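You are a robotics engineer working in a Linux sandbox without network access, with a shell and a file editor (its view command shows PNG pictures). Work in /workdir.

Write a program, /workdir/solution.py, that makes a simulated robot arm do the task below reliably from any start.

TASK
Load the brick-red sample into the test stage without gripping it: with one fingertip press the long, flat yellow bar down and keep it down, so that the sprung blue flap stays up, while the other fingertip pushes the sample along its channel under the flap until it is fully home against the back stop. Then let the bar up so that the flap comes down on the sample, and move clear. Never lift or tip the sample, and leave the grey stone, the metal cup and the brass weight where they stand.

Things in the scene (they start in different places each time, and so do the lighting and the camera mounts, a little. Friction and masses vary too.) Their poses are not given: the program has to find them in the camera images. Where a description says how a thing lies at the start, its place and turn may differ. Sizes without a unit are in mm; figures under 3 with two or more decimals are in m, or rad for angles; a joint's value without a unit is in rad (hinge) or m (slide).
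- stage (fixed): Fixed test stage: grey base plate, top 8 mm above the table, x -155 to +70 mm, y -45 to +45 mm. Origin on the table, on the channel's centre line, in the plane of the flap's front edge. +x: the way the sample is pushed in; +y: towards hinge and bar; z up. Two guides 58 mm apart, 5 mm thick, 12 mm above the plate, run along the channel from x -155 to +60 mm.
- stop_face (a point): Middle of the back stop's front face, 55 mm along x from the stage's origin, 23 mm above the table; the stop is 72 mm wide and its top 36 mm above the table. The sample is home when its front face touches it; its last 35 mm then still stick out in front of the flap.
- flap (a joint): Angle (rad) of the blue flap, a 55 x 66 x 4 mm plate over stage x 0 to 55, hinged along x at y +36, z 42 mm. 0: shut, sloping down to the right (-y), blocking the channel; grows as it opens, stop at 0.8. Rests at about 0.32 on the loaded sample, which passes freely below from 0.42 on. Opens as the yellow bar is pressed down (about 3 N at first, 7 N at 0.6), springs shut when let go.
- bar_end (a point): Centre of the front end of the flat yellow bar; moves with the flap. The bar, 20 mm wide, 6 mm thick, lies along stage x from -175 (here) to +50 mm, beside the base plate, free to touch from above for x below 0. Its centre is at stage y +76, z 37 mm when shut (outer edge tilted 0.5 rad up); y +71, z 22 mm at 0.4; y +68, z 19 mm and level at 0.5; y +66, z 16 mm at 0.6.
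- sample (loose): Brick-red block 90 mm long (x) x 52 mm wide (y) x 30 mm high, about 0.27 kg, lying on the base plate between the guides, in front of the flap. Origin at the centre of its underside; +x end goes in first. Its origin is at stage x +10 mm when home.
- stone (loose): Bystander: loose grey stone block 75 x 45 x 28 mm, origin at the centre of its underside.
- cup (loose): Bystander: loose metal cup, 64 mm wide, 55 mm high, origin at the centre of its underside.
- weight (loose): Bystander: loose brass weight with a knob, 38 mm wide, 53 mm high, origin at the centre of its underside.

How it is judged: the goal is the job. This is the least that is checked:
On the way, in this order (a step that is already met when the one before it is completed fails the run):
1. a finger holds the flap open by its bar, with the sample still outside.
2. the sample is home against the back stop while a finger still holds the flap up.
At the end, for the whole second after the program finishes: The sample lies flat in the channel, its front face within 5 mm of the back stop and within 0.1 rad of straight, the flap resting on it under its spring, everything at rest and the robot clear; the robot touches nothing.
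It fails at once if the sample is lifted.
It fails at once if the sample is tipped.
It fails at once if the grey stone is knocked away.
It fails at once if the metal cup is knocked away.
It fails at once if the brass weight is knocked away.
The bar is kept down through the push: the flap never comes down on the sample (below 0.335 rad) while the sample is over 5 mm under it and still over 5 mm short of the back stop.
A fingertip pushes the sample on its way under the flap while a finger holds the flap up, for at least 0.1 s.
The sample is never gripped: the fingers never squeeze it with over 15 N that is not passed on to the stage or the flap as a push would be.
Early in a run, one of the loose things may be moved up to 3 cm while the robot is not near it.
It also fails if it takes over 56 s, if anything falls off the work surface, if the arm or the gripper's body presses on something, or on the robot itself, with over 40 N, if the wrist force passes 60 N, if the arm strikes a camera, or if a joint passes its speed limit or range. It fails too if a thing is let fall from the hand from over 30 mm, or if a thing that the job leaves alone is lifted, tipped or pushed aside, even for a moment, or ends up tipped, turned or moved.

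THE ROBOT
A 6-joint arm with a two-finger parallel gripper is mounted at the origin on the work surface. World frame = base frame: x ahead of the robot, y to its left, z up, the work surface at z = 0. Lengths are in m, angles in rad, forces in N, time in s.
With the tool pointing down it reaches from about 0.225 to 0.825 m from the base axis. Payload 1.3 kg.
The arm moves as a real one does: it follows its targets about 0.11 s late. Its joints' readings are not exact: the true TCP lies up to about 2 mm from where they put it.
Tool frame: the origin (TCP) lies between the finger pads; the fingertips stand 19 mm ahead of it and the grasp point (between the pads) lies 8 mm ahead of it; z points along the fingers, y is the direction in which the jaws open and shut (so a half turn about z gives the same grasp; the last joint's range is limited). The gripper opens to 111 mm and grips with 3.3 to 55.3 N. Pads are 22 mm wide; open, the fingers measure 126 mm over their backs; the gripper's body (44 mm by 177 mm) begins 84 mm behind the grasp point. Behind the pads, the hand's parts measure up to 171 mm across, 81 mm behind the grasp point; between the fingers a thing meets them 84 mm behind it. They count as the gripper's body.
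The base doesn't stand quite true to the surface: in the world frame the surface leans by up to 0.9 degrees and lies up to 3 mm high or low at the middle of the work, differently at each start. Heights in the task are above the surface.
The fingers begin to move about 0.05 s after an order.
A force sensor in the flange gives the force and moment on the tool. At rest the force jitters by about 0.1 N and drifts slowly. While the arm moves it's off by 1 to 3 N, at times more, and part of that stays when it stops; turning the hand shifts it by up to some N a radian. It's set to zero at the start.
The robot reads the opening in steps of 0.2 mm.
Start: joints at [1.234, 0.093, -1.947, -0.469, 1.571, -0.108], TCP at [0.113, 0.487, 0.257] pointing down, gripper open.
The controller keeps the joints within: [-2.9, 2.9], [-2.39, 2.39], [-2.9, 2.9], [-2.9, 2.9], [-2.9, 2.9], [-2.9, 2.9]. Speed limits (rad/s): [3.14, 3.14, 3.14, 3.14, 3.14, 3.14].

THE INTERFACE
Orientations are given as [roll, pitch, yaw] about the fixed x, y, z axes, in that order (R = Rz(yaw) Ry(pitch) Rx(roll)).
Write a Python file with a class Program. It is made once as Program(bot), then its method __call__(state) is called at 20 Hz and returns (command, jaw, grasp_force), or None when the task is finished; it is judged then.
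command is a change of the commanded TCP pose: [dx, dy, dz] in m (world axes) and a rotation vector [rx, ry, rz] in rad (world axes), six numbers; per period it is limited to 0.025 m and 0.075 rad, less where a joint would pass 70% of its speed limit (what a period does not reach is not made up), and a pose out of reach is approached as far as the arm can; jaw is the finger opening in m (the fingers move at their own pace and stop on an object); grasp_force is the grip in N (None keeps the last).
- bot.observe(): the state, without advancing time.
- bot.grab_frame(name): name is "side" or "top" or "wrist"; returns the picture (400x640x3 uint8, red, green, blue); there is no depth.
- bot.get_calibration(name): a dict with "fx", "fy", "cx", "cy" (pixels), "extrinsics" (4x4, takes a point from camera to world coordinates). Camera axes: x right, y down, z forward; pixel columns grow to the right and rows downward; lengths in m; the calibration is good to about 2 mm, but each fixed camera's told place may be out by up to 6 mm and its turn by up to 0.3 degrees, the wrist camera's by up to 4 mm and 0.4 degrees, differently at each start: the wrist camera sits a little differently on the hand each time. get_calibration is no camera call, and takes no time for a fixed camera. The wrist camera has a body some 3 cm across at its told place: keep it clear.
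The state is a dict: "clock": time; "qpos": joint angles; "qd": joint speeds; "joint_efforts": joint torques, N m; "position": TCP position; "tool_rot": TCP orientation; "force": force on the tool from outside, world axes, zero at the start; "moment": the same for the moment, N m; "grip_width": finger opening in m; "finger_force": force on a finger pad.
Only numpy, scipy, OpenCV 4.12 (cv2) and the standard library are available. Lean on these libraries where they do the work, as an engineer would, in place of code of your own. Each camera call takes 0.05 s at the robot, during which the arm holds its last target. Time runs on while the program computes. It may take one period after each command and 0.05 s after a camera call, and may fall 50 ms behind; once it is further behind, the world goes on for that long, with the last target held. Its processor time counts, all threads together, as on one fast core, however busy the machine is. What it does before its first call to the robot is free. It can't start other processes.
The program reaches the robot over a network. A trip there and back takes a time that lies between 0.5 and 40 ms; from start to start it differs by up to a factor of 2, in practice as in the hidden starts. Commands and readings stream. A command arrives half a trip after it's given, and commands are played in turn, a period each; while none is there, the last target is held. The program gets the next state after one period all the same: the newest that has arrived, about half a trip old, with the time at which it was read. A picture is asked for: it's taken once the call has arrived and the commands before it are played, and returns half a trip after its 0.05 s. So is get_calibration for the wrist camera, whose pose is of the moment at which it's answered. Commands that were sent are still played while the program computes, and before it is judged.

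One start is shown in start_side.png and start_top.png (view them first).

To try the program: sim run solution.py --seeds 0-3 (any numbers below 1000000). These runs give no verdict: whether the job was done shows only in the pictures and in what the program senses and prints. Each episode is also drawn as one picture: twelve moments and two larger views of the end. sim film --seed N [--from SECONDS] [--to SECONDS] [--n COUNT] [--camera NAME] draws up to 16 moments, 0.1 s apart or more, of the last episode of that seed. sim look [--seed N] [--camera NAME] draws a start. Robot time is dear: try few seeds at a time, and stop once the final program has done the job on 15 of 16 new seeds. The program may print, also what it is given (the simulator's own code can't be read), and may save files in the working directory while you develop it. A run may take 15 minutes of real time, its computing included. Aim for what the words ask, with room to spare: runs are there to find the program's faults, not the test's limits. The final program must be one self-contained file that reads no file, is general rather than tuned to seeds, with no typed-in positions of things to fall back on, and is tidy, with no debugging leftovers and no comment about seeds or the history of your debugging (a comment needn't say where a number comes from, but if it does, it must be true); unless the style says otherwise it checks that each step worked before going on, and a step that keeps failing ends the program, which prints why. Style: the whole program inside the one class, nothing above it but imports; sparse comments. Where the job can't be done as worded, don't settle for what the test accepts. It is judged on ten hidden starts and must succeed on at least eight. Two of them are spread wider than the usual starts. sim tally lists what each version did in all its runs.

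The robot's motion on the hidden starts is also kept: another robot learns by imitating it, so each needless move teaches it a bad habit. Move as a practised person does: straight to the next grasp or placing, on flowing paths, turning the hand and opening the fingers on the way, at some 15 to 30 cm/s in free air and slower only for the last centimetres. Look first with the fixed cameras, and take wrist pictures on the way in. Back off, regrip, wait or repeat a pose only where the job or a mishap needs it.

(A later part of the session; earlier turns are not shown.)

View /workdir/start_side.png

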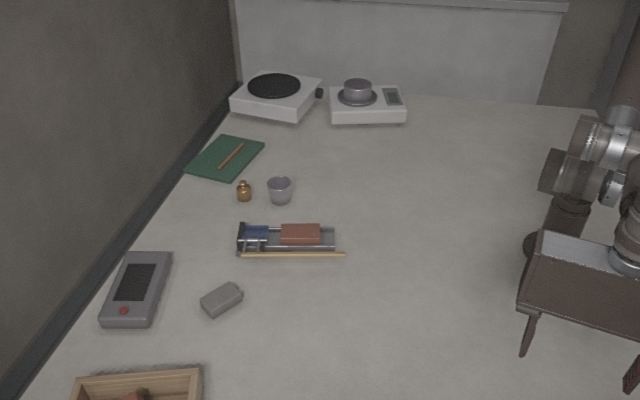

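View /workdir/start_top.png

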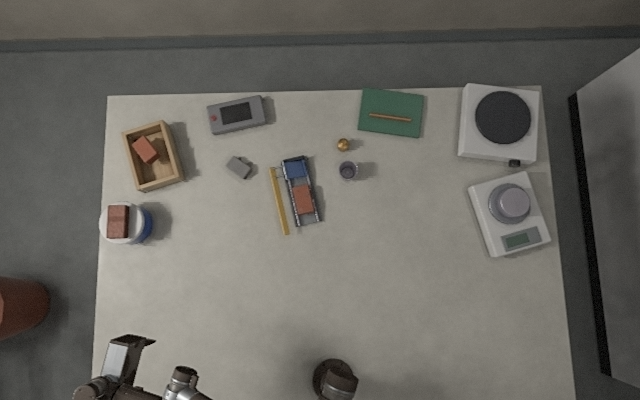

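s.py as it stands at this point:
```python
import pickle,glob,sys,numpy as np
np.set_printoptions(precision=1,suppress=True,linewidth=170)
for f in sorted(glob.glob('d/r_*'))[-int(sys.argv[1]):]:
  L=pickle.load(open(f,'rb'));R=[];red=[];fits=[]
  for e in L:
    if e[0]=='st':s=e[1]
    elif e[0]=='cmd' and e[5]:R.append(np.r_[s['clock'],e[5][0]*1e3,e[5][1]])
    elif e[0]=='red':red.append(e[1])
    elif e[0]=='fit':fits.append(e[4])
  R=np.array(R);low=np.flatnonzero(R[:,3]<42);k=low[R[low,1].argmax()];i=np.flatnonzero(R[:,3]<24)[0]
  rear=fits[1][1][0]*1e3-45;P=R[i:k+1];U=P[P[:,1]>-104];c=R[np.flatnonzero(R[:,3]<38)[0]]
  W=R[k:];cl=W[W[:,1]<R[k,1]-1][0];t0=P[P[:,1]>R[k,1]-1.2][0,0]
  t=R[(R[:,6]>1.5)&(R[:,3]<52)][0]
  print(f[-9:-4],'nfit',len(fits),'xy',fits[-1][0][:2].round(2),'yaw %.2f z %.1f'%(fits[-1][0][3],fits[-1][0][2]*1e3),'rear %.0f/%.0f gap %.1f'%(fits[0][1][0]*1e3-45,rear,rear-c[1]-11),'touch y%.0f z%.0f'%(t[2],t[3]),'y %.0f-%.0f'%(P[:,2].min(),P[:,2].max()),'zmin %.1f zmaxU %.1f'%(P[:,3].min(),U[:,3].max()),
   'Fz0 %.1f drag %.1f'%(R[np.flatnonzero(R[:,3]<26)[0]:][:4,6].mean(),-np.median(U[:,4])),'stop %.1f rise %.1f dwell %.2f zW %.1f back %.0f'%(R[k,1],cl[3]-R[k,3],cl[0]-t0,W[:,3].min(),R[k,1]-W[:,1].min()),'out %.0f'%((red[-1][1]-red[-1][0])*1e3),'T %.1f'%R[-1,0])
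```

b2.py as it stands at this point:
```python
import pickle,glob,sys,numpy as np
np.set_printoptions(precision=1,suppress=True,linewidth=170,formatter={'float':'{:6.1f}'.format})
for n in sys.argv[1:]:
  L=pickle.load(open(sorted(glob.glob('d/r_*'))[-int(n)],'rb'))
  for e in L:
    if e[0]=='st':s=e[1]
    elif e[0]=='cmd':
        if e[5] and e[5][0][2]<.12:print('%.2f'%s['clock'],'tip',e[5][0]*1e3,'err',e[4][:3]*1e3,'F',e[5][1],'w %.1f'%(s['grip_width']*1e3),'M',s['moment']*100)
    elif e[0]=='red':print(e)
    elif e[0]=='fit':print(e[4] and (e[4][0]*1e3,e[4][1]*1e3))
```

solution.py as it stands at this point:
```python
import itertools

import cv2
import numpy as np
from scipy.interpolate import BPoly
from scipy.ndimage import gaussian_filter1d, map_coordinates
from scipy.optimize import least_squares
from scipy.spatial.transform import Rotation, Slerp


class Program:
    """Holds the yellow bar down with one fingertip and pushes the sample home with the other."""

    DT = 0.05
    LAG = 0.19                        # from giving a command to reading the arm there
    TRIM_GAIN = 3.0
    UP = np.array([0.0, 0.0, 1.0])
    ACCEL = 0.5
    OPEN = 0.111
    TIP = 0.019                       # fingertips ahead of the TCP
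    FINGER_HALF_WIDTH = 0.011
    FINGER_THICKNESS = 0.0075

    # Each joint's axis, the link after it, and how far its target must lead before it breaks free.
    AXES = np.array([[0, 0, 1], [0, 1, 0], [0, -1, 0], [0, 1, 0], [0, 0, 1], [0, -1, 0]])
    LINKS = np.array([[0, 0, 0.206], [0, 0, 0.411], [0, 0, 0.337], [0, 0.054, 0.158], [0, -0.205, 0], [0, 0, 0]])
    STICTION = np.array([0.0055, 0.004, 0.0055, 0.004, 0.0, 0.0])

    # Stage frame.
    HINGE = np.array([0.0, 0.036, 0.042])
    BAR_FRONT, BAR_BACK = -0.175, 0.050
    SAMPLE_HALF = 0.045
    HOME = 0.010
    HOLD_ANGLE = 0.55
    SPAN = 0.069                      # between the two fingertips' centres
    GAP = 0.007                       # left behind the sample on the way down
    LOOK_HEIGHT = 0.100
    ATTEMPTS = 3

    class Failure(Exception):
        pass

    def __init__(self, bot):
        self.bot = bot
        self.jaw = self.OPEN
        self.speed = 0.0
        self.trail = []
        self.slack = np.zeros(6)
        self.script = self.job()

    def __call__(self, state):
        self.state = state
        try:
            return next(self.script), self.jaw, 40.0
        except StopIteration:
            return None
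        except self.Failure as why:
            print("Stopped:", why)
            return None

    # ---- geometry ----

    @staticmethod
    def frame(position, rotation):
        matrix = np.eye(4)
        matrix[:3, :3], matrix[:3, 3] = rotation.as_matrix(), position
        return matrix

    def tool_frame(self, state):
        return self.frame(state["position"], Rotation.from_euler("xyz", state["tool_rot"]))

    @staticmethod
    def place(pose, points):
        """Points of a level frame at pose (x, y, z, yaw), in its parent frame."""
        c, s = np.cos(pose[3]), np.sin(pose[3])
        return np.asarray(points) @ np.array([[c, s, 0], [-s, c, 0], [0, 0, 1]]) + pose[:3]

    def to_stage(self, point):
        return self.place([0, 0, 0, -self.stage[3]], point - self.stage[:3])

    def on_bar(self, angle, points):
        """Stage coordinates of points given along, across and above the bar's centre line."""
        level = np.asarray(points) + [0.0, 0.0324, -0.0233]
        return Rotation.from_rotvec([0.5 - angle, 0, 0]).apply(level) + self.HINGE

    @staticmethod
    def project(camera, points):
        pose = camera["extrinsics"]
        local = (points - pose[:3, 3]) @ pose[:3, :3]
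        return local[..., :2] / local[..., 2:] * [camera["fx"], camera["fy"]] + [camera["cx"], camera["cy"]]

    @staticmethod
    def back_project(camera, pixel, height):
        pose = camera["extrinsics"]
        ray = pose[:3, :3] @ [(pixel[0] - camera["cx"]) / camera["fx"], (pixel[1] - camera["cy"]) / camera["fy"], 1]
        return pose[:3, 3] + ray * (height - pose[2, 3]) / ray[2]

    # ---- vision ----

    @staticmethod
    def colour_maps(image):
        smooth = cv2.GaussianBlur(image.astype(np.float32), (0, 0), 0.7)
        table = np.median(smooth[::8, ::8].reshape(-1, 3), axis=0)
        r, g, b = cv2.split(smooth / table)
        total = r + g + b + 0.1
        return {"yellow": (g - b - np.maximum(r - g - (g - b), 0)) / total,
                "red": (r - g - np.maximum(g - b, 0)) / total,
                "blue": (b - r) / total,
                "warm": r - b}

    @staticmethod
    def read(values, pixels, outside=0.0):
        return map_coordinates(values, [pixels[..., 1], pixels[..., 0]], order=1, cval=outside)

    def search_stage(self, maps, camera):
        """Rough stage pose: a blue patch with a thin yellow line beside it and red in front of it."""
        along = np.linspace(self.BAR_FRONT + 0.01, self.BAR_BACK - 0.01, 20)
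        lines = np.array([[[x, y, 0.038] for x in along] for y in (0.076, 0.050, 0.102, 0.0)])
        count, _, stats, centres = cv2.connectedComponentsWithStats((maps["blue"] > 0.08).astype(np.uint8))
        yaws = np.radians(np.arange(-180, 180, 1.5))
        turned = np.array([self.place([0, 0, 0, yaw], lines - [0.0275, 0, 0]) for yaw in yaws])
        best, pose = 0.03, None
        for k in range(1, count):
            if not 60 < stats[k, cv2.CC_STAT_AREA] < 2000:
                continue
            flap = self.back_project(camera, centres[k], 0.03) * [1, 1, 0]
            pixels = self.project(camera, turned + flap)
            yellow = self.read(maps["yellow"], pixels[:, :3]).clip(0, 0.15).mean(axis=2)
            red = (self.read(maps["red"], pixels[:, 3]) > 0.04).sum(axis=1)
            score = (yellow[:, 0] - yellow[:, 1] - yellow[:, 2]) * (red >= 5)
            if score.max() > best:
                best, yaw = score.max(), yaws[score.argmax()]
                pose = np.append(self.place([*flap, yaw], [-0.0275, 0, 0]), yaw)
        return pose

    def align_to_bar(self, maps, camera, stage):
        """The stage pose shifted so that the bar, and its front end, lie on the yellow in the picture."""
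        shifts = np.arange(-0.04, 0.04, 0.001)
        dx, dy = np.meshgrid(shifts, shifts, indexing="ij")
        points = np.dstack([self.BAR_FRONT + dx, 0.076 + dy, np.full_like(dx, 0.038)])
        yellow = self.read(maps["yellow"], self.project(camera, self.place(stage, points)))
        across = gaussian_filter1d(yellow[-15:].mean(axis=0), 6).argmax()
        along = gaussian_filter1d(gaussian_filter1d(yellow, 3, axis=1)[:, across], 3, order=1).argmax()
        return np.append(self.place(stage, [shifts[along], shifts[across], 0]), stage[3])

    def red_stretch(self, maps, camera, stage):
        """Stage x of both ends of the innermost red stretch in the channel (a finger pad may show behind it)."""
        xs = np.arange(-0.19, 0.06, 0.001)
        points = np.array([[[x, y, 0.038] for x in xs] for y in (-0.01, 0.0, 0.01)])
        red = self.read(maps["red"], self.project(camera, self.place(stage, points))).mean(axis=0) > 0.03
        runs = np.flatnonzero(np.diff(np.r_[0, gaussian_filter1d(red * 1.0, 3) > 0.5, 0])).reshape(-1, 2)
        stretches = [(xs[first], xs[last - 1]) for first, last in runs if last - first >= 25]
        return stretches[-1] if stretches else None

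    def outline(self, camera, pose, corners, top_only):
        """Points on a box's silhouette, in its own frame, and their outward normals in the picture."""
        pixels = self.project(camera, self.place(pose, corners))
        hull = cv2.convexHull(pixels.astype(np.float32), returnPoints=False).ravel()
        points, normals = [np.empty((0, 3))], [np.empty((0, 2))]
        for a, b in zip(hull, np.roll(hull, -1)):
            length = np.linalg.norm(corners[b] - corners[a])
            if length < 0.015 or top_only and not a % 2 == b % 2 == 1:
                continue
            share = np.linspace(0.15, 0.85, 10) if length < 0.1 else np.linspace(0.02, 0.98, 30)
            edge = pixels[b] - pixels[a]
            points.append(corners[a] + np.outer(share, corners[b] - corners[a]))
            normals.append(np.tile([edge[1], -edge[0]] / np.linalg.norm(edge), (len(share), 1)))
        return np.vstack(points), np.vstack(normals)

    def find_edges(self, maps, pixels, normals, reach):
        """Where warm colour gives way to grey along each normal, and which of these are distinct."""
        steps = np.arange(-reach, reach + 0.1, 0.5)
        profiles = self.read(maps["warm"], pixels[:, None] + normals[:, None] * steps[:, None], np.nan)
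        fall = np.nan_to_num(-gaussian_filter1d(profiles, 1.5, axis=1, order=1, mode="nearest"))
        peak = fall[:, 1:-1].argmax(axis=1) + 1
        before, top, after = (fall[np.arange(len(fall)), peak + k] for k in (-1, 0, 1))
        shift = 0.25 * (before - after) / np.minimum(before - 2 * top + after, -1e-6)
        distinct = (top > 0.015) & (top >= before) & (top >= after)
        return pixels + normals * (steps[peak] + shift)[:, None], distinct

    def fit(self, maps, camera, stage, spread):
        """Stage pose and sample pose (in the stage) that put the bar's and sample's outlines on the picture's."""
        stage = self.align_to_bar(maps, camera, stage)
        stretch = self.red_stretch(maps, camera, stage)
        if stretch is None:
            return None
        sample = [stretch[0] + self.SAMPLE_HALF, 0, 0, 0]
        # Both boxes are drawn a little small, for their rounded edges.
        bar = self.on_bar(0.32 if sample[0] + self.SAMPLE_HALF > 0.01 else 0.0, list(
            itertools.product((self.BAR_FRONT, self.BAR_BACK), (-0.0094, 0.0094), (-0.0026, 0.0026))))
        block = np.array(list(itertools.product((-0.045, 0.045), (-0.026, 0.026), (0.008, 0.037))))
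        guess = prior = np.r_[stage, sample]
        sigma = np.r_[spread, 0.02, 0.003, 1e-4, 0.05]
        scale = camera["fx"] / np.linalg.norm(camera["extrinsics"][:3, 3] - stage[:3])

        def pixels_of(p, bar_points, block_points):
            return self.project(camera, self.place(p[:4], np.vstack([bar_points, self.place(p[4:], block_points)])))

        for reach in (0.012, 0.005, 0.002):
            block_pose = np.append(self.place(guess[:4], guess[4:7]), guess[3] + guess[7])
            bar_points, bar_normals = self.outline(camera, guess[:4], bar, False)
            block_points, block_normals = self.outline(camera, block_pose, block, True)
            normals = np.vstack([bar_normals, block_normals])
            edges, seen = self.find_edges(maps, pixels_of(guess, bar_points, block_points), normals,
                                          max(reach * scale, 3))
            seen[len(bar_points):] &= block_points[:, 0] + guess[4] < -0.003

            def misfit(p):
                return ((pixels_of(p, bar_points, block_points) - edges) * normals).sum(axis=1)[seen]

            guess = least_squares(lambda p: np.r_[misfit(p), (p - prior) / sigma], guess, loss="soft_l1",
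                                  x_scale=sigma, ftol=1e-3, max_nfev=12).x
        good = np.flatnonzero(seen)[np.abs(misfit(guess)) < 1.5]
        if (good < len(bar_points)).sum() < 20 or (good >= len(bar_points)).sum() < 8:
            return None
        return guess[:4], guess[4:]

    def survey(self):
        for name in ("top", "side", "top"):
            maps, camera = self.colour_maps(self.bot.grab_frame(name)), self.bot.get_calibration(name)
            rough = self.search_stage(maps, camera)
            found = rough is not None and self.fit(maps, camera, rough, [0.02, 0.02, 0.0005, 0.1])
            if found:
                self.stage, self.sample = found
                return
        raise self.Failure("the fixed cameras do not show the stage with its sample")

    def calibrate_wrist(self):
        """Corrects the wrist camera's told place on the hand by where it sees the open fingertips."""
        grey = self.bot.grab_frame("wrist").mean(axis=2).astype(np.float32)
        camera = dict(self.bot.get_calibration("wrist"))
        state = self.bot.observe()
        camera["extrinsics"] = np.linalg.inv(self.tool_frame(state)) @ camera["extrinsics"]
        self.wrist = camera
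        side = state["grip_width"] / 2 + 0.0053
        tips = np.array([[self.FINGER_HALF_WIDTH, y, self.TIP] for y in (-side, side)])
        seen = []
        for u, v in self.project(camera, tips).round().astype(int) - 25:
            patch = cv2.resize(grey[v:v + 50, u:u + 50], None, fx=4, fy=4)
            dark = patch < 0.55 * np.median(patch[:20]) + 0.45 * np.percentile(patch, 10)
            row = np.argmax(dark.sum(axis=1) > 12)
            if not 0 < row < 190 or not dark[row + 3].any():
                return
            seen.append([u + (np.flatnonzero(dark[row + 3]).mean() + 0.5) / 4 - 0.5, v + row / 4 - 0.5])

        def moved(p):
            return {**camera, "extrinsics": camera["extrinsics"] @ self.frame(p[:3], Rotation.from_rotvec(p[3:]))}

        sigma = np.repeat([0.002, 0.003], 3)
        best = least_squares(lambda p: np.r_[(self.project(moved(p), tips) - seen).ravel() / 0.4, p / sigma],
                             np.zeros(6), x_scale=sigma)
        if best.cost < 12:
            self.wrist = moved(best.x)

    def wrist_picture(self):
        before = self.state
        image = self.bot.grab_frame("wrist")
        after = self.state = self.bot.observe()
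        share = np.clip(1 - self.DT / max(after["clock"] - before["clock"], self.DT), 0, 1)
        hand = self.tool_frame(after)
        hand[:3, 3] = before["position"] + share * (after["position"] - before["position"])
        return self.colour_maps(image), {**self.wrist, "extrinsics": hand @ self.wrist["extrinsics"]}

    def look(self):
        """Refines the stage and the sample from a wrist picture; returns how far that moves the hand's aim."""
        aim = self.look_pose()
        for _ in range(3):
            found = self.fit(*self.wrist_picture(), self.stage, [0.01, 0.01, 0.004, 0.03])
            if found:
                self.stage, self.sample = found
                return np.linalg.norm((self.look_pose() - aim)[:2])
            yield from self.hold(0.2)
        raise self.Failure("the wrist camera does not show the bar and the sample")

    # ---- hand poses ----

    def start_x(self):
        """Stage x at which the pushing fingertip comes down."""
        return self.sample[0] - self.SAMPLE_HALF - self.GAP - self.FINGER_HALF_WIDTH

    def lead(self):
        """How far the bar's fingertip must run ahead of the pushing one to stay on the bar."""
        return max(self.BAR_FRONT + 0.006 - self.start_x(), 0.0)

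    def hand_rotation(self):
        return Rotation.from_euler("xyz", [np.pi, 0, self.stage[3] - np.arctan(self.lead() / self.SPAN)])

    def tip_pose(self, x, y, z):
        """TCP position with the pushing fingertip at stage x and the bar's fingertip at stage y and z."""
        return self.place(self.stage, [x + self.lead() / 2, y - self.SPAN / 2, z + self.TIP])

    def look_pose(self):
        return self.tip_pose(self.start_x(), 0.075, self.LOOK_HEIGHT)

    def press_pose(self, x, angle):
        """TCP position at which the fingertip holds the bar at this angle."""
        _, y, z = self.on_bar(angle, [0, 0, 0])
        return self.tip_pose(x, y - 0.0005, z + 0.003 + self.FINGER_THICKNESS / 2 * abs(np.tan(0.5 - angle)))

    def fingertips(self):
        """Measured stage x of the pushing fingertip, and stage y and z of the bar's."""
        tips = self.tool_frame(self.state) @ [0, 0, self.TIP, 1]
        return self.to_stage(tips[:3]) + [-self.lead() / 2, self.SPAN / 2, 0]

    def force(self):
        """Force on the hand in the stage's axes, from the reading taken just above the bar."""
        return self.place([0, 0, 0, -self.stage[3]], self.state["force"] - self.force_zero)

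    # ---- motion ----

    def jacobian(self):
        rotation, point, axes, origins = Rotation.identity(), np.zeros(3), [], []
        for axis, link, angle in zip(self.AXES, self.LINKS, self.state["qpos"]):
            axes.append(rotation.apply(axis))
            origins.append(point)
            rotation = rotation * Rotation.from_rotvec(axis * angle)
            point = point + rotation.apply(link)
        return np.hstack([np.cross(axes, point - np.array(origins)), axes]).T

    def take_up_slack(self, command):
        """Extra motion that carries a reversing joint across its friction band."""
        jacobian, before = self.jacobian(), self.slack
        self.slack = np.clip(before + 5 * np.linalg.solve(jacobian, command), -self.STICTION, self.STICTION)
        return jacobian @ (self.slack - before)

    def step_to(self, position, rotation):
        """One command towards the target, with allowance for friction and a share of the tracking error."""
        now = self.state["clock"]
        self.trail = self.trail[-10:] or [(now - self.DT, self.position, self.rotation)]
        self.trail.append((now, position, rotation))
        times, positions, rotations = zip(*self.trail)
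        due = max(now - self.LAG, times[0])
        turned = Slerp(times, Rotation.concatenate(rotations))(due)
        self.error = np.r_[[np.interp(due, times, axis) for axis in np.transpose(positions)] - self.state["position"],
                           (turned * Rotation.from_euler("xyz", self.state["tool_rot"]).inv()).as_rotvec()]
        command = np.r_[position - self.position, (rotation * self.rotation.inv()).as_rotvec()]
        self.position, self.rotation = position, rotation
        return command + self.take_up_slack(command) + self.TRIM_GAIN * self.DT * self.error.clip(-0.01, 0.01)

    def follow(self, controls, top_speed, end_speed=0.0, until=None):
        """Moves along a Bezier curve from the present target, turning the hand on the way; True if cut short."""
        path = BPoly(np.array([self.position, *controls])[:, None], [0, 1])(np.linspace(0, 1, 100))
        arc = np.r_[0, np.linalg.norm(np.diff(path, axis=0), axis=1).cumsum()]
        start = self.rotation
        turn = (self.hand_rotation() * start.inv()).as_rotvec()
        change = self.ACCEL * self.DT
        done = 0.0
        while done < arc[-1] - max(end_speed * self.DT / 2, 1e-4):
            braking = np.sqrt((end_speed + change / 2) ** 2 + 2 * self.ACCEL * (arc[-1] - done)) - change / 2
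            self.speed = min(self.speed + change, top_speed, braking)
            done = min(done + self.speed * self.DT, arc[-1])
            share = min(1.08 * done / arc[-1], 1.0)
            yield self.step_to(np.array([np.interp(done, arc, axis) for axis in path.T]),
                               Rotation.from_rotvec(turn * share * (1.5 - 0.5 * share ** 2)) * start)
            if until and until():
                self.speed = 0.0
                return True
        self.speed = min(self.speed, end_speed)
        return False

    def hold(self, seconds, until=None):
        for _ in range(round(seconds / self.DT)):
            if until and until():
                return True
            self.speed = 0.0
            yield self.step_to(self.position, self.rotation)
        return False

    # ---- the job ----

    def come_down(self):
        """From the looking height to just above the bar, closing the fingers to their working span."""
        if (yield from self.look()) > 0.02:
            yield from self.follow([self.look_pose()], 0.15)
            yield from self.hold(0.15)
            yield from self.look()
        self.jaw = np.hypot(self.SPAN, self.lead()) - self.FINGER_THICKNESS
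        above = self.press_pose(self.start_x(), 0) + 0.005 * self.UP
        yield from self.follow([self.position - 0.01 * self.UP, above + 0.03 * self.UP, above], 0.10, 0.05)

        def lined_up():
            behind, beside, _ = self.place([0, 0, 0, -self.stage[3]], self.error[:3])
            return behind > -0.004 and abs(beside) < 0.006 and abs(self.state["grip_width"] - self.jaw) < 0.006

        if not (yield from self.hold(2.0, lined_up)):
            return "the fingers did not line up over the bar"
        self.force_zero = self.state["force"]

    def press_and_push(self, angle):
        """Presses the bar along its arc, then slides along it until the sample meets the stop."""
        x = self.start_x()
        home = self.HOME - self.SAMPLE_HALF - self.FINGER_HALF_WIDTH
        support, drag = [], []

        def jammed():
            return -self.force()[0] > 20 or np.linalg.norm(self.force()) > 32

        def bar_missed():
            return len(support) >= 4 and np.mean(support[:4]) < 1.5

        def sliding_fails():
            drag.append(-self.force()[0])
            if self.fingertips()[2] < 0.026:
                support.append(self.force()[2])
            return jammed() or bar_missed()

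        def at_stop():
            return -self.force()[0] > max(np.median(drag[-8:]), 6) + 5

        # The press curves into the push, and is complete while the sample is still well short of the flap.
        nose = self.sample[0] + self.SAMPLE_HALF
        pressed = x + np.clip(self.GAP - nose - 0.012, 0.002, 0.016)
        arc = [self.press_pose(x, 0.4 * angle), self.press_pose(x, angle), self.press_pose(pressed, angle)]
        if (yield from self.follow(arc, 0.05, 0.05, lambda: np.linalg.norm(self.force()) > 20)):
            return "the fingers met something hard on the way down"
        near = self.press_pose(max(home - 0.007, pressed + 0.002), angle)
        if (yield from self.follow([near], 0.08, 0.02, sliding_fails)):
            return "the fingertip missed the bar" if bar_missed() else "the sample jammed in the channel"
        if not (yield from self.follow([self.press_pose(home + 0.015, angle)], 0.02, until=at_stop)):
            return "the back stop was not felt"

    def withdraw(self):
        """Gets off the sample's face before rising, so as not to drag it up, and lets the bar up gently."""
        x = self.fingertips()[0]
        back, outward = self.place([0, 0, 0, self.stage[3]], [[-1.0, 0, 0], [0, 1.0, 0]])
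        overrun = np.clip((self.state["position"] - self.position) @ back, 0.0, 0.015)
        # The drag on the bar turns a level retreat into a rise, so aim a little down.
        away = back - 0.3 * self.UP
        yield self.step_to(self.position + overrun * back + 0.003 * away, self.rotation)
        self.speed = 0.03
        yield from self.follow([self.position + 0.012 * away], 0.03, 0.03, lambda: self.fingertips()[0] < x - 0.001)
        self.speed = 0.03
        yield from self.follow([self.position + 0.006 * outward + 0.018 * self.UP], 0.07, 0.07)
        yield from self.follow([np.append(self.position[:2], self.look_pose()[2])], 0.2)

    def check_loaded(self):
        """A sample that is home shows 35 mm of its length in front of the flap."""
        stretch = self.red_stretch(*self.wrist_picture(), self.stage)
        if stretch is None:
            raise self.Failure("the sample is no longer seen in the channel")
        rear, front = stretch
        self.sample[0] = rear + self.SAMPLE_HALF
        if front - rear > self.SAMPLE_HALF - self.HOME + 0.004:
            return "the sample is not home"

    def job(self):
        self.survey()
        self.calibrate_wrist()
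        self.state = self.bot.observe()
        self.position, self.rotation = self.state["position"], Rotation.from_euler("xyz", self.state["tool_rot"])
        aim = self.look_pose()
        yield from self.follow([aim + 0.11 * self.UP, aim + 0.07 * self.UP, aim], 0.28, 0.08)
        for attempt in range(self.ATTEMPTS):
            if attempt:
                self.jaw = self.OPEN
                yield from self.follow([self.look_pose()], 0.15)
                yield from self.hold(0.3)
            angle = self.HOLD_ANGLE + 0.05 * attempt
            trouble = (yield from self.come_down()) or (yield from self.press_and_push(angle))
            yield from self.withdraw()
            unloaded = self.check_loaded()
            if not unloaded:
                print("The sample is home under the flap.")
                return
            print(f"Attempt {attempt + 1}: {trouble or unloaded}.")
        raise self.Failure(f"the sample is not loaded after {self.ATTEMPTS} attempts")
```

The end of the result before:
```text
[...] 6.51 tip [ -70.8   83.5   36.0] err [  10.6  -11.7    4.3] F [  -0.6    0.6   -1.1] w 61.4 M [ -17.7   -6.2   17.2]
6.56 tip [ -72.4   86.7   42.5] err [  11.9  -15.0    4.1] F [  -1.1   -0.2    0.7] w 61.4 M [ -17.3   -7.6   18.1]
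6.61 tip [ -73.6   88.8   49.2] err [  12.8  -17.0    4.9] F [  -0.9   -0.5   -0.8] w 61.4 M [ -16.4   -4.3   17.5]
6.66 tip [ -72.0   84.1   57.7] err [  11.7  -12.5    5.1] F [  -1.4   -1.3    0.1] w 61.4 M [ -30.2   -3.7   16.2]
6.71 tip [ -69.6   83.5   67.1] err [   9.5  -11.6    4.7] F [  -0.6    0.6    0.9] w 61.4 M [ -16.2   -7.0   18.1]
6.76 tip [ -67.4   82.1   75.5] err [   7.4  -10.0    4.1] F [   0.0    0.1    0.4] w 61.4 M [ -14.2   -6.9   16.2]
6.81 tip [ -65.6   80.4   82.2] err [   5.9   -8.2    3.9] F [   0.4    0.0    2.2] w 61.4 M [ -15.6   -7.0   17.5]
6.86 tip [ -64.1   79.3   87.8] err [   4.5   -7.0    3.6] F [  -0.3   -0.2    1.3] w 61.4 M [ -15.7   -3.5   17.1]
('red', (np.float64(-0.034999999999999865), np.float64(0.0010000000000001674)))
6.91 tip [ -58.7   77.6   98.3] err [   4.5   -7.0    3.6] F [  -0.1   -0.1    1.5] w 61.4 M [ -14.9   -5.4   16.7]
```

```bash
cd /workdir; python3 - <<'E'
s=open('solution.py').read()
s=s.replace("LAG = 0.19 ","LAG = 0.18 ").replace("    TRIM_GAIN = 3.0\n","    FEEDBACK = 0.6\n")
s=s.replace("    # Each joint's axis","    START_JOINTS = np.array([1.234, 0.093, -1.947, -0.469, 1.571, -0.108])\n    # Each joint's axis")
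s=s.replace("        self.slack = np.zeros(6)\n","        self.slack = np.zeros(6)\n        self.correction = np.zeros(6)\n")
s=s.replace('''        return command + self.take_up_slack(command) + self.TRIM_GAIN * self.DT * self.error.clip(-0.01, 0.01)
''','''        change = 0.5 * (self.FEEDBACK * self.error.clip(-0.015, 0.015) - self.correction)
        self.correction += change
        return command + self.take_up_slack(command) + change
''')
s=s.replace('''        self.position, self.rotation = self.state["position"], Rotation.from_euler("xyz", self.state["tool_rot"])
''','''        # Commands count from the start pose, from which the arm has sagged a little.
        sag = self.jacobian() @ (self.START_JOINTS - self.state["qpos"])
        self.position = self.state["position"] + sag[:3]
        self.rotation = Rotation.from_rotvec(sag[3:]) * Rotation.from_euler("xyz", self.state["tool_rot"])
''')
s=s.replace("end_speed=0.0, until=None):\n        \"\"\"Moves","end_speed=0.0, until=None, brake=ACCEL):\n        \"\"\"Moves")
s=s.replace('''        change = self.ACCEL * self.DT
''','''        half_step = brake * self.DT / 2
''').replace("np.sqrt((end_speed + change / 2) ** 2 + 2 * self.ACCEL * (arc[-1] - done)) - change / 2","np.sqrt((end_speed + half_step) ** 2 + 2 * brake * (arc[-1] - done)) - half_step").replace("min(self.speed + change, top","min(self.speed + self.ACCEL * self.DT, top")
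s=s.replace("[aim + 0.11 * self.UP, aim + 0.07 * self.UP, aim], 0.28, 0.08)","[aim + 0.13 * self.UP, aim + 0.09 * self.UP, aim], 0.29, 0.08, brake=0.18)")
s=s.replace("self.position + 0.006 * outward","self.position + 0.004 * outward")
open('solution.py','w').write(s)
E
cat solution.py wrap.py > dev.py; sim run dev.py --seeds 6-8; python3 s.py 3;  for i in 1 2 3; do python3 b2.py $i | cut -c1-100 | awk 'NR>4 && NR%2'; done; python3 k2.py 1 2 3
```

```text
seed 6: ran (8.39 s)
  peaks (forces smoothed over 0.04 s; joint_speed as a share of its limit): {'wrist_N': 23.09, 'joint_speed': 0.22}
  printed:
    The sample is home under the flap.
    /workdir/d/r_1799219796490095243.pkl
seed 7: ran (8.53 s)
  peaks (forces smoothed over 0.04 s; joint_speed as a share of its limit): {'wrist_N': 20.1, 'joint_speed': 0.23}
  printed:
    The sample is home under the flap.
    /workdir/d/r_1799219796545379068.pkl
seed 8: ran (8.3 s)
  peaks (forces smoothed over 0.04 s; joint_speed as a share of its limit): {'wrist_N': 26.11, 'joint_speed': 0.22}
  printed:
    The sample is home under the flap.
    /workdir/d/r_1799219796772521829.pkl
seed 6 drawn, picture: /workdir/pics/film_30_6.png
seed 7 drawn, picture: /workdir/pics/film_30_7.png
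seed 8 drawn, picture: /workdir/pics/film_30_8.png
3 run
95243 nfit 2 xy [0.6 0. ] yaw -0.09 z 0.6 rear -109/-109 gap 6.2 touch y76 z42 y 69-71 zmin 18.6 zmaxU 18.9 Fz0 6.0 drag 5.2 stop -43.7 rise 1.4 dwell 0.50 zW 18.6 back 16 out 34 T 7.0
79068 nfit 2 xy [0.6 0.1] yaw -0.19 z 2.0 rear -133/-133 gap 7.1 touch y77 z43 y 68-70 zmin 18.5 zmaxU 18.8 Fz0 5.6 drag 7.4 stop -44.9 rise 1.0 dwell 0.45 zW 18.6 back 16 out 35 T 7.1
21829 nfit 2 xy [0.6 0.1] yaw 0.20 z -1.5 rear -113/-114 gap 5.3 touch y74 z43 y 68-71 zmin 17.7 zmaxU 18.1 Fz0 6.1 drag 5.9 stop -44.9 rise 1.7 dwell 0.50 zW 17.7 back 14 out 34 T 6.9
2.75 tip [-130.6   63.6  107.4] err [  -2.5    5.1   -0.7] F [   0.0    0.0    0.0] w 111.1 M [  -1.
2.94 tip [-130.3   64.4  102.7] err [  -2.7    4.5   -1.7] F [   0.0    0.0    0.0] w 110.7 M [  -1.
3.04 tip [-129.6   68.3   95.5] err [  -2.7    1.0    0.7] F [   0.0    0.0    0.0] w 100.0 M [  -2.
3.14 tip [-131.5   76.8   84.6] err [   0.4   -5.1    1.7] F [   0.0    0.0    0.0] w 84.6 M [  -2.9
3.24 tip [-131.9   79.8   75.3] err [   1.2   -6.5    1.1] F [   0.0    0.0    0.0] w 68.9 M [  -2.2
3.34 tip [-130.8   74.3   66.2] err [  -1.1   -0.5    0.3] F [   0.0    0.0    0.0] w 62.4 M [  -3.1
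3.44 tip [-130.4   73.1   56.1] err [  -1.8    1.3    0.4] F [   0.0    0.0    0.0] w 61.6 M [  -2.0
3.54 tip [-131.0   73.3   47.4] err [  -1.4    1.5    0.9] F [  -0.2   -0.4   -1.0] w 61.6 M [  -2.5
3.64 tip [-130.3   74.0   42.5] err [  -1.7    0.1    1.2] F [  -0.7   -0.5    2.1] w 61.4 M [  -2.7
3.74 tip [-130.3   73.6   37.5] err [  -1.5   -0.4    1.3] F [  -1.1   -1.3    3.0] w 61.4 M [  -5.9
3.84 tip [-130.3   72.5   32.5] err [  -1.0   -0.6    1.5] F [  -1.9   -1.6    3.7] w 61.4 M [ -11.3
3.94 tip [-130.3   70.7   27.2] err [  -0.1   -0.1    2.2] F [  -3.8   -1.3    4.5] w 61.4 M [ -16.5
4.04 tip [-127.3   69.2   23.5] err [  -0.9   -0.4    1.7] F [  -5.2   -0.3    5.6] w 61.4 M [ -15.1
4.14 tip [-123.5   68.1   20.8] err [  -0.9   -0.8    1.3] F [  -7.7   -1.5    7.6] w 61.4 M [ -33.2
4.24 tip [-119.2   68.1   19.2] err [  -0.5   -1.4    1.4] F [  -7.4   -1.8    7.7] w 61.4 M [ -28.8
4.34 tip [-114.4   69.0   18.1] err [   0.2   -2.3    2.2] F [  -7.1   -1.1    7.0] w 61.4 M [ -27.0
4.44 tip [-106.6   70.4   18.1] err [   0.6   -3.5    2.2] F [  -6.2   -0.5    6.4] w 61.4 M [   1.8
4.54 tip [ -98.6   70.6   18.1] err [   0.6   -3.8    2.2] F [  -5.9    0.6    5.6] w 61.4 M [   6.7
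4.64 tip [ -90.5   70.7   18.1] err [   0.6   -3.8    2.2] F [  -5.7    0.1    5.7] w 61.6 M [   8.3
4.74 tip [ -82.5   70.6   18.0] err [   0.6   -3.8    2.3] F [  -5.4    0.4    4.8] w 61.6 M [   8.3
4.84 tip [ -74.5   70.5   17.9] err [   0.6   -3.7    2.4] F [  -5.3    0.7    5.8] w 61.6 M [   7.2
4.94 tip [ -66.5   70.6   17.9] err [   0.6   -3.8    2.4] F [  -6.1    0.9    5.8] w 61.6 M [   7.4
5.04 tip [ -58.6   70.7   17.9] err [   0.7   -3.9    2.4] F [  -5.6    0.0    5.4] w 61.6 M [   9.3
5.14 tip [ -53.3   70.8   18.0] err [   0.6   -4.0    2.3] F [  -5.5   -0.0    5.1] w 61.6 M [  10.9
5.24 tip [ -50.8   70.7   18.0] err [  -0.0   -4.1    2.3] F [  -5.6    0.3    5.5] w 61.6 M [   9.0
5.34 tip [ -48.9   70.8   17.9] err [   0.0   -4.1    2.4] F [  -6.1   -0.0    5.5] w 61.6 M [   6.6
5.44 tip [ -47.1   70.8   18.0] err [   0.2   -4.1    2.3] F [  -6.0   -0.1    5.7] w 61.6 M [   8.1
5.54 tip [ -45.9   70.7   17.8] err [   1.0   -3.8    2.5] F [ -10.7    0.5    9.5] w 61.6 M [ -18.8
5.64 tip [ -45.0   70.5   17.7] err [   2.0   -3.4    2.5] F [ -15.3    0.9   13.8] w 61.6 M [ -45.9
5.74 tip [ -44.9   70.3   17.7] err [   3.7   -3.0    2.6] F [ -20.2    1.3   18.6] w 61.6 M [ -68.3
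5.84 tip [ -45.0   70.4   17.8] err [  -2.7   -4.2    1.4] F [  -4.3    0.7    6.2] w 61.6 M [  14.2
5.94 tip [ -45.3   70.3   17.9] err [  -5.1   -4.6    0.5] F [   2.1    0.5    3.5] w 61.6 M [  48.5
6.04 tip [ -47.6   70.2   19.3] err [  -5.6   -4.6   -1.8] F [   3.7    1.4    4.3] w 61.6 M [  72.5
6.14 tip [ -52.9   67.6   18.6] err [  -3.8   -1.7   -2.0] F [   4.4    0.7    4.0] w 61.6 M [  68.6
6.24 tip [ -55.5   68.4   21.2] err [  -2.2   -1.3   -0.7] F [   3.6    1.3    4.0] w 61.6 M [  63.8
6.34 tip [ -57.1   70.2   26.0] err [  -0.7   -1.3    1.3] F [   2.8    1.7    2.8] w 61.6 M [  50.4
6.44 tip [ -58.3   69.3   32.3] err [   0.0    0.8    2.3] F [   0.1   -0.7   -0.2] w 61.4 M [  -1.6
6.54 tip [ -57.8   66.1   43.6] err [  -1.1    3.7    2.8] F [  -0.1   -1.1   -1.1] w 61.4 M [  -1.7
6.64 tip [ -55.8   65.6   61.1] err [  -3.0    3.9    2.0] F [   0.0    0.0    0.1] w 61.4 M [  -3.2
6.74 tip [ -54.7   65.1   78.5] err [  -4.1    4.2    1.3] F [   0.9   -0.2    0.5] w 61.4 M [  -2.9
6.84 tip [ -55.5   67.4   90.5] err [  -3.0    2.2    1.0] F [  -0.4   -0.8   -0.3] w 61.4 M [  -1.9
6.89 tip [ -54.8   70.7  100.0] err [  -3.0    2.2    1.0] F [   0.0   -0.7    0.1] w 61.4 M [  -2.2
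(array([ 630.8,   95.0,    2.0, -194.2]), array([ -87.7,    0.2,    0.0,   12.7]))
2.98 tip [-145.6   72.5   98.2] err [  -0.9    1.9   -0.4] F [   0.0    0.0    0.0] w 111.1 M [ -12.
3.08 tip [-143.9   73.5   94.7] err [  -2.9    1.4   -0.6] F [   0.0    0.0    0.0] w 105.6 M [ -10.
3.17 tip [-146.8   73.7   83.4] err [  -1.0    0.9    2.6] F [   0.0    0.0    0.0] w 91.3 M [ -11.6
3.27 tip [-150.4   77.3   73.3] err [   0.7   -2.9    2.8] F [   0.0    0.0    0.0] w 75.5 M [ -11.4
3.38 tip [-154.0   83.4   64.1] err [   2.1   -9.0    2.0] F [   0.0    0.0    0.0] w 63.6 M [   0.5
3.48 tip [-152.4   80.1   54.5] err [   0.8   -5.3    1.6] F [   0.0    0.0    0.0] w 61.8 M [ -12.3
3.58 tip [-151.7   76.6   46.5] err [   0.7   -1.8    1.6] F [  -0.8    0.4   -1.2] w 61.6 M [ -10.8
3.67 tip [-150.5   76.6   44.7] err [  -0.4   -1.7    1.9] F [  -1.1   -0.7    1.0] w 61.4 M [ -15.5
3.77 tip [-150.6   76.6   40.8] err [  -0.5   -2.4    1.7] F [  -1.2   -1.2    1.7] w 61.4 M [ -15.6
3.88 tip [-150.8   76.2   36.0] err [  -0.3   -2.9    1.6] F [  -2.1   -1.0    2.8] w 61.4 M [  -4.6
3.98 tip [-150.7   75.1   31.0] err [   0.0   -3.3    1.8] F [  -2.9    0.4    2.9] w 61.4 M [  28.1
4.08 tip [-148.4   72.4   26.7] err [  -0.7   -2.1    1.6] F [  -3.4    1.2    3.6] w 61.6 M [  38.1
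4.17 tip [-145.9   69.7   22.3] err [  -0.5   -1.1    2.0] F [  -5.7   -0.3    4.7] w 61.4 M [  36.4
4.28 tip [-140.8   68.6   20.6] err [  -1.6   -1.0    1.0] F [  -7.0   -0.4    6.3] w 61.4 M [  31.6
4.38 tip [-136.3   68.1   19.3] err [  -1.3   -1.1    1.2] F [  -7.4   -0.3    7.4] w 61.4 M [  33.0
4.47 tip [-130.3   68.3   18.5] err [  -0.7   -1.5    1.8] F [  -7.0    0.4    6.3] w 61.4 M [  40.3
4.58 tip [-122.2   68.6   18.6] err [  -0.7   -1.8    1.7] F [  -7.4    0.8    6.6] w 61.4 M [  45.7
4.67 tip [-114.1   68.8   18.7] err [  -0.9   -1.9    1.6] F [  -7.2    0.3    6.1] w 61.4 M [  46.7
4.78 tip [-106.0   68.7   18.7] err [  -1.0   -1.9    1.6] F [  -7.3    0.8    6.2] w 61.4 M [  46.5
4.88 tip [ -98.0   68.8   18.7] err [  -1.0   -1.9    1.6] F [  -7.5    0.2    6.2] w 61.4 M [  47.2
4.97 tip [ -89.9   68.8   18.8] err [  -1.1   -1.9    1.5] F [  -7.0    0.7    7.0] w 61.4 M [  44.8
5.08 tip [ -81.9   68.8   18.7] err [  -1.0   -1.9    1.6] F [  -7.4    1.1    7.1] w 61.4 M [  42.8
5.17 tip [ -73.9   68.9   18.7] err [  -1.1   -2.0    1.6] F [  -6.7   -0.3    6.3] w 61.4 M [  45.4
5.28 tip [ -65.9   68.9   18.7] err [  -1.1   -2.0    1.6] F [  -7.2    0.1    6.5] w 61.4 M [  46.1
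5.38 tip [ -58.0   68.9   18.7] err [  -1.0   -2.1    1.6] F [  -6.6    0.1    6.1] w 61.6 M [  47.7
5.47 tip [ -53.1   68.8   18.8] err [  -0.7   -2.0    1.5] F [  -6.8    1.0    6.3] w 61.6 M [  48.1
5.58 tip [ -50.8   68.8   18.7] err [  -1.2   -1.9    1.6] F [  -7.6    0.6    6.4] w 61.4 M [  45.6
5.67 tip [ -48.8   68.8   18.6] err [  -1.3   -1.9    1.6] F [  -7.1    0.2    6.5] w 61.4 M [  42.8
5.78 tip [ -46.9   68.9   18.7] err [  -1.1   -2.0    1.6] F [  -7.5    0.7    6.9] w 61.4 M [  45.8
5.88 tip [ -45.8   69.0   18.6] err [  -0.4   -2.2    1.7] F [ -11.7   -0.2   10.5] w 61.4 M [  36.8
5.97 tip [ -45.0   69.3   18.6] err [   0.7   -2.8    1.7] F [ -16.8   -1.5   15.9] w 61.4 M [  22.3
6.08 tip [ -45.0   69.3   18.6] err [  -0.1   -2.7    1.4] F [  -6.3   -1.1    7.5] w 61.4 M [  20.3
6.17 tip [ -45.1   69.5   18.9] err [  -5.8   -1.7   -0.1] F [   0.9    1.2    4.0] w 61.4 M [  33.0
6.28 tip [ -46.9   69.1   19.6] err [  -6.6   -1.2   -1.7] F [   4.3    2.1    5.2] w 61.6 M [  28.9
6.38 tip [ -51.3   67.9   19.6] err [  -5.0   -0.4   -2.5] F [   4.0    1.3    4.1] w 61.6 M [  21.9
6.47 tip [ -54.1   68.4   22.2] err [  -3.2   -0.2   -1.3] F [   3.4    1.9    4.0] w 61.6 M [  31.1
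6.58 tip [ -56.3   70.1   27.1] err [  -1.2   -0.9    0.6] F [   3.0    0.5    2.9] w 61.6 M [   7.1
6.67 tip [ -59.0   70.9   32.7] err [   1.4   -1.1    2.3] F [  -0.0   -0.6   -0.7] w 61.4 M [ -11.9
6.78 tip [ -60.2   74.3   44.0] err [   1.9   -4.6    2.8] F [  -0.0   -1.3   -0.8] w 61.4 M [ -10.1
6.88 tip [ -58.6   78.3   63.1] err [  -0.2   -8.1    0.3] F [   0.3   -0.8   -0.4] w 61.4 M [  -9.6
6.97 tip [ -57.5   78.2   80.1] err [  -1.2   -7.8   -0.1] F [  -0.4   -0.6    1.5] w 61.4 M [ -11.3
7.08 tip [ -57.8   76.5   91.1] err [  -0.6   -6.3    0.6] F [  -0.2   -0.5    0.1] w 61.4 M [ -11.5
7.12 tip [ -57.0   77.4  100.4] err [  -0.6   -6.3    0.6] F [   0.0    0.0    0.3] w 61.4 M [ -10.4
(array([ 619.9,   25.9,    0.6,  -92.3]), array([ -64.4,   -0.3,    0.0,   -4.3]))
3.16 tip [-124.7   69.5  100.3] err [  -0.9    3.6   -1.1] F [   0.0    0.0    0.0] w 111.1 M [ -18.
3.26 tip [-122.6   70.1   96.0] err [  -3.0    3.3   -0.6] F [   0.0    0.0    0.0] w 104.6 M [ -17.
3.36 tip [-125.4   72.9   84.4] err [  -0.9    0.7    3.0] F [   0.0    0.0    0.0] w 89.9 M [ -17.3
3.46 tip [-127.1   79.1   75.0] err [  -0.2   -4.7    2.4] F [   0.0    0.0    0.0] w 74.1 M [ -20.1
3.56 tip [-128.0   82.9   65.9] err [   0.0   -8.1    1.5] F [   0.0    0.0    0.0] w 63.2 M [   6.1
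3.66 tip [-126.8   77.1   56.0] err [  -0.7   -2.2    1.3] F [   0.0    0.0    0.0] w 61.8 M [ -19.1
3.76 tip [-127.0   75.6   47.4] err [  -0.5   -0.6    1.2] F [   0.5   -0.3   -0.2] w 61.6 M [ -18.7
3.86 tip [-126.4   75.7   42.3] err [  -1.1   -1.0    1.4] F [  -1.3    0.0    1.8] w 61.4 M [ -17.6
3.96 tip [-126.5   75.0   36.9] err [  -0.9   -1.3    1.9] F [  -1.1    0.3    2.4] w 61.4 M [  -6.6
4.06 tip [-126.5   73.8   31.9] err [  -0.6   -1.7    2.1] F [  -2.9   -0.7    4.2] w 61.4 M [ -18.6
4.16 tip [-125.8   72.2   27.2] err [  -0.4   -1.7    2.1] F [  -3.5   -0.8    4.7] w 61.4 M [ -19.7
4.26 tip [-122.5   70.8   23.6] err [  -1.6   -1.7    1.5] F [  -4.6    0.4    5.0] w 61.4 M [   9.0
4.36 tip [-117.5   69.6   21.6] err [  -3.1   -1.7    0.4] F [  -5.2    1.3    6.3] w 61.4 M [  15.0
4.46 tip [-113.3   68.8   19.8] err [  -2.6   -1.7    0.7] F [  -6.2    0.5    6.4] w 61.4 M [  12.6
4.56 tip [-107.3   69.0   18.9] err [  -1.9   -2.1    1.4] F [  -6.0    0.6    6.3] w 61.4 M [  19.9
4.66 tip [ -99.4   69.4   18.9] err [  -1.8   -2.5    1.5] F [  -5.7    0.8    5.9] w 61.4 M [  26.9
4.76 tip [ -91.3   69.5   18.8] err [  -1.9   -2.6    1.5] F [  -4.9    0.9    5.5] w 61.6 M [  28.7
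4.86 tip [ -83.3   69.5   18.8] err [  -1.9   -2.5    1.5] F [  -4.9    1.2    4.9] w 61.6 M [  32.7
4.96 tip [ -75.3   69.5   18.7] err [  -1.9   -2.6    1.6] F [  -5.0    1.4    4.8] w 61.6 M [  30.5
5.06 tip [ -67.3   69.5   18.7] err [  -2.0   -2.5    1.6] F [  -4.9    1.3    5.4] w 61.6 M [  31.4
5.16 tip [ -59.3   69.5   18.7] err [  -1.9   -2.5    1.6] F [  -4.7    1.3    4.6] w 61.6 M [  29.9
5.26 tip [ -53.1   69.5   18.9] err [  -1.4   -2.6    1.4] F [  -4.7    1.4    4.6] w 61.6 M [  31.8
5.36 tip [ -50.2   69.5   18.9] err [  -1.7   -2.5    1.4] F [  -5.1    1.4    5.0] w 61.6 M [  29.4
5.46 tip [ -47.9   69.4   18.9] err [  -2.0   -2.5    1.4] F [  -5.2    1.1    5.8] w 61.6 M [  27.3
5.56 tip [ -46.0   69.5   18.9] err [  -1.9   -2.5    1.4] F [  -5.2    0.6    5.8] w 61.6 M [  27.6
5.66 tip [ -44.8   69.3   18.8] err [  -1.1   -2.5    1.5] F [  -9.2    0.9    9.4] w 61.6 M [  19.3
5.76 tip [ -43.9   69.2   18.7] err [  -0.0   -2.4    1.6] F [ -14.6    1.3   13.4] w 61.6 M [  11.6
5.86 tip [ -43.7   69.0   18.6] err [   1.8   -2.5    1.7] F [ -17.0    1.2   15.9] w 61.6 M [   6.7
5.96 tip [ -43.8   69.1   18.6] err [  -3.7   -2.0    0.6] F [  -4.1    1.0    6.9] w 61.6 M [  12.8
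6.06 tip [ -44.1   69.1   18.6] err [  -6.2   -1.8   -0.3] F [   2.5    1.1    3.9] w 61.6 M [  10.6
6.16 tip [ -46.4   69.5   20.0] err [  -6.7   -2.2   -2.5] F [   5.6    1.5    5.1] w 61.6 M [  11.8
6.26 tip [ -51.5   69.1   19.6] err [  -4.6   -2.0   -3.0] F [   5.1    1.6    5.5] w 61.6 M [   5.4
6.36 tip [ -54.4   70.0   22.1] err [  -2.7   -2.1   -1.7] F [   4.3    2.0    3.4] w 61.6 M [  18.6
6.46 tip [ -56.2   72.1   27.2] err [  -1.0   -2.9    0.0] F [   3.4    0.6    2.4] w 61.6 M [   2.1
6.56 tip [ -58.1   72.7   33.6] err [   0.8   -2.7    1.0] F [   0.3   -0.1   -0.3] w 61.4 M [ -15.3
6.66 tip [ -58.7   73.9   44.9] err [   1.3   -3.9    1.4] F [  -0.2    0.4   -1.0] w 61.4 M [ -14.5
6.76 tip [ -56.7   76.9   63.2] err [  -0.8   -6.6   -0.2] F [   1.1    0.5   -1.1] w 61.4 M [ -16.0
6.86 tip [ -55.8   76.7   79.8] err [  -1.7   -6.3   -0.0] F [   1.1    0.1    0.6] w 61.4 M [ -18.9
6.96 tip [ -56.6   76.3   90.7] err [  -0.9   -6.0    0.8] F [   0.5    0.5    0.6] w 61.4 M [ -15.3
7.01 tip [ -55.3   76.7   99.4] err [  -0.9   -6.0    0.8] F [   0.1    0.4    0.2] w 61.4 M [ -16.7
0.00018125362733129562
0.00018125111471406654
0.00018124503737892194
```

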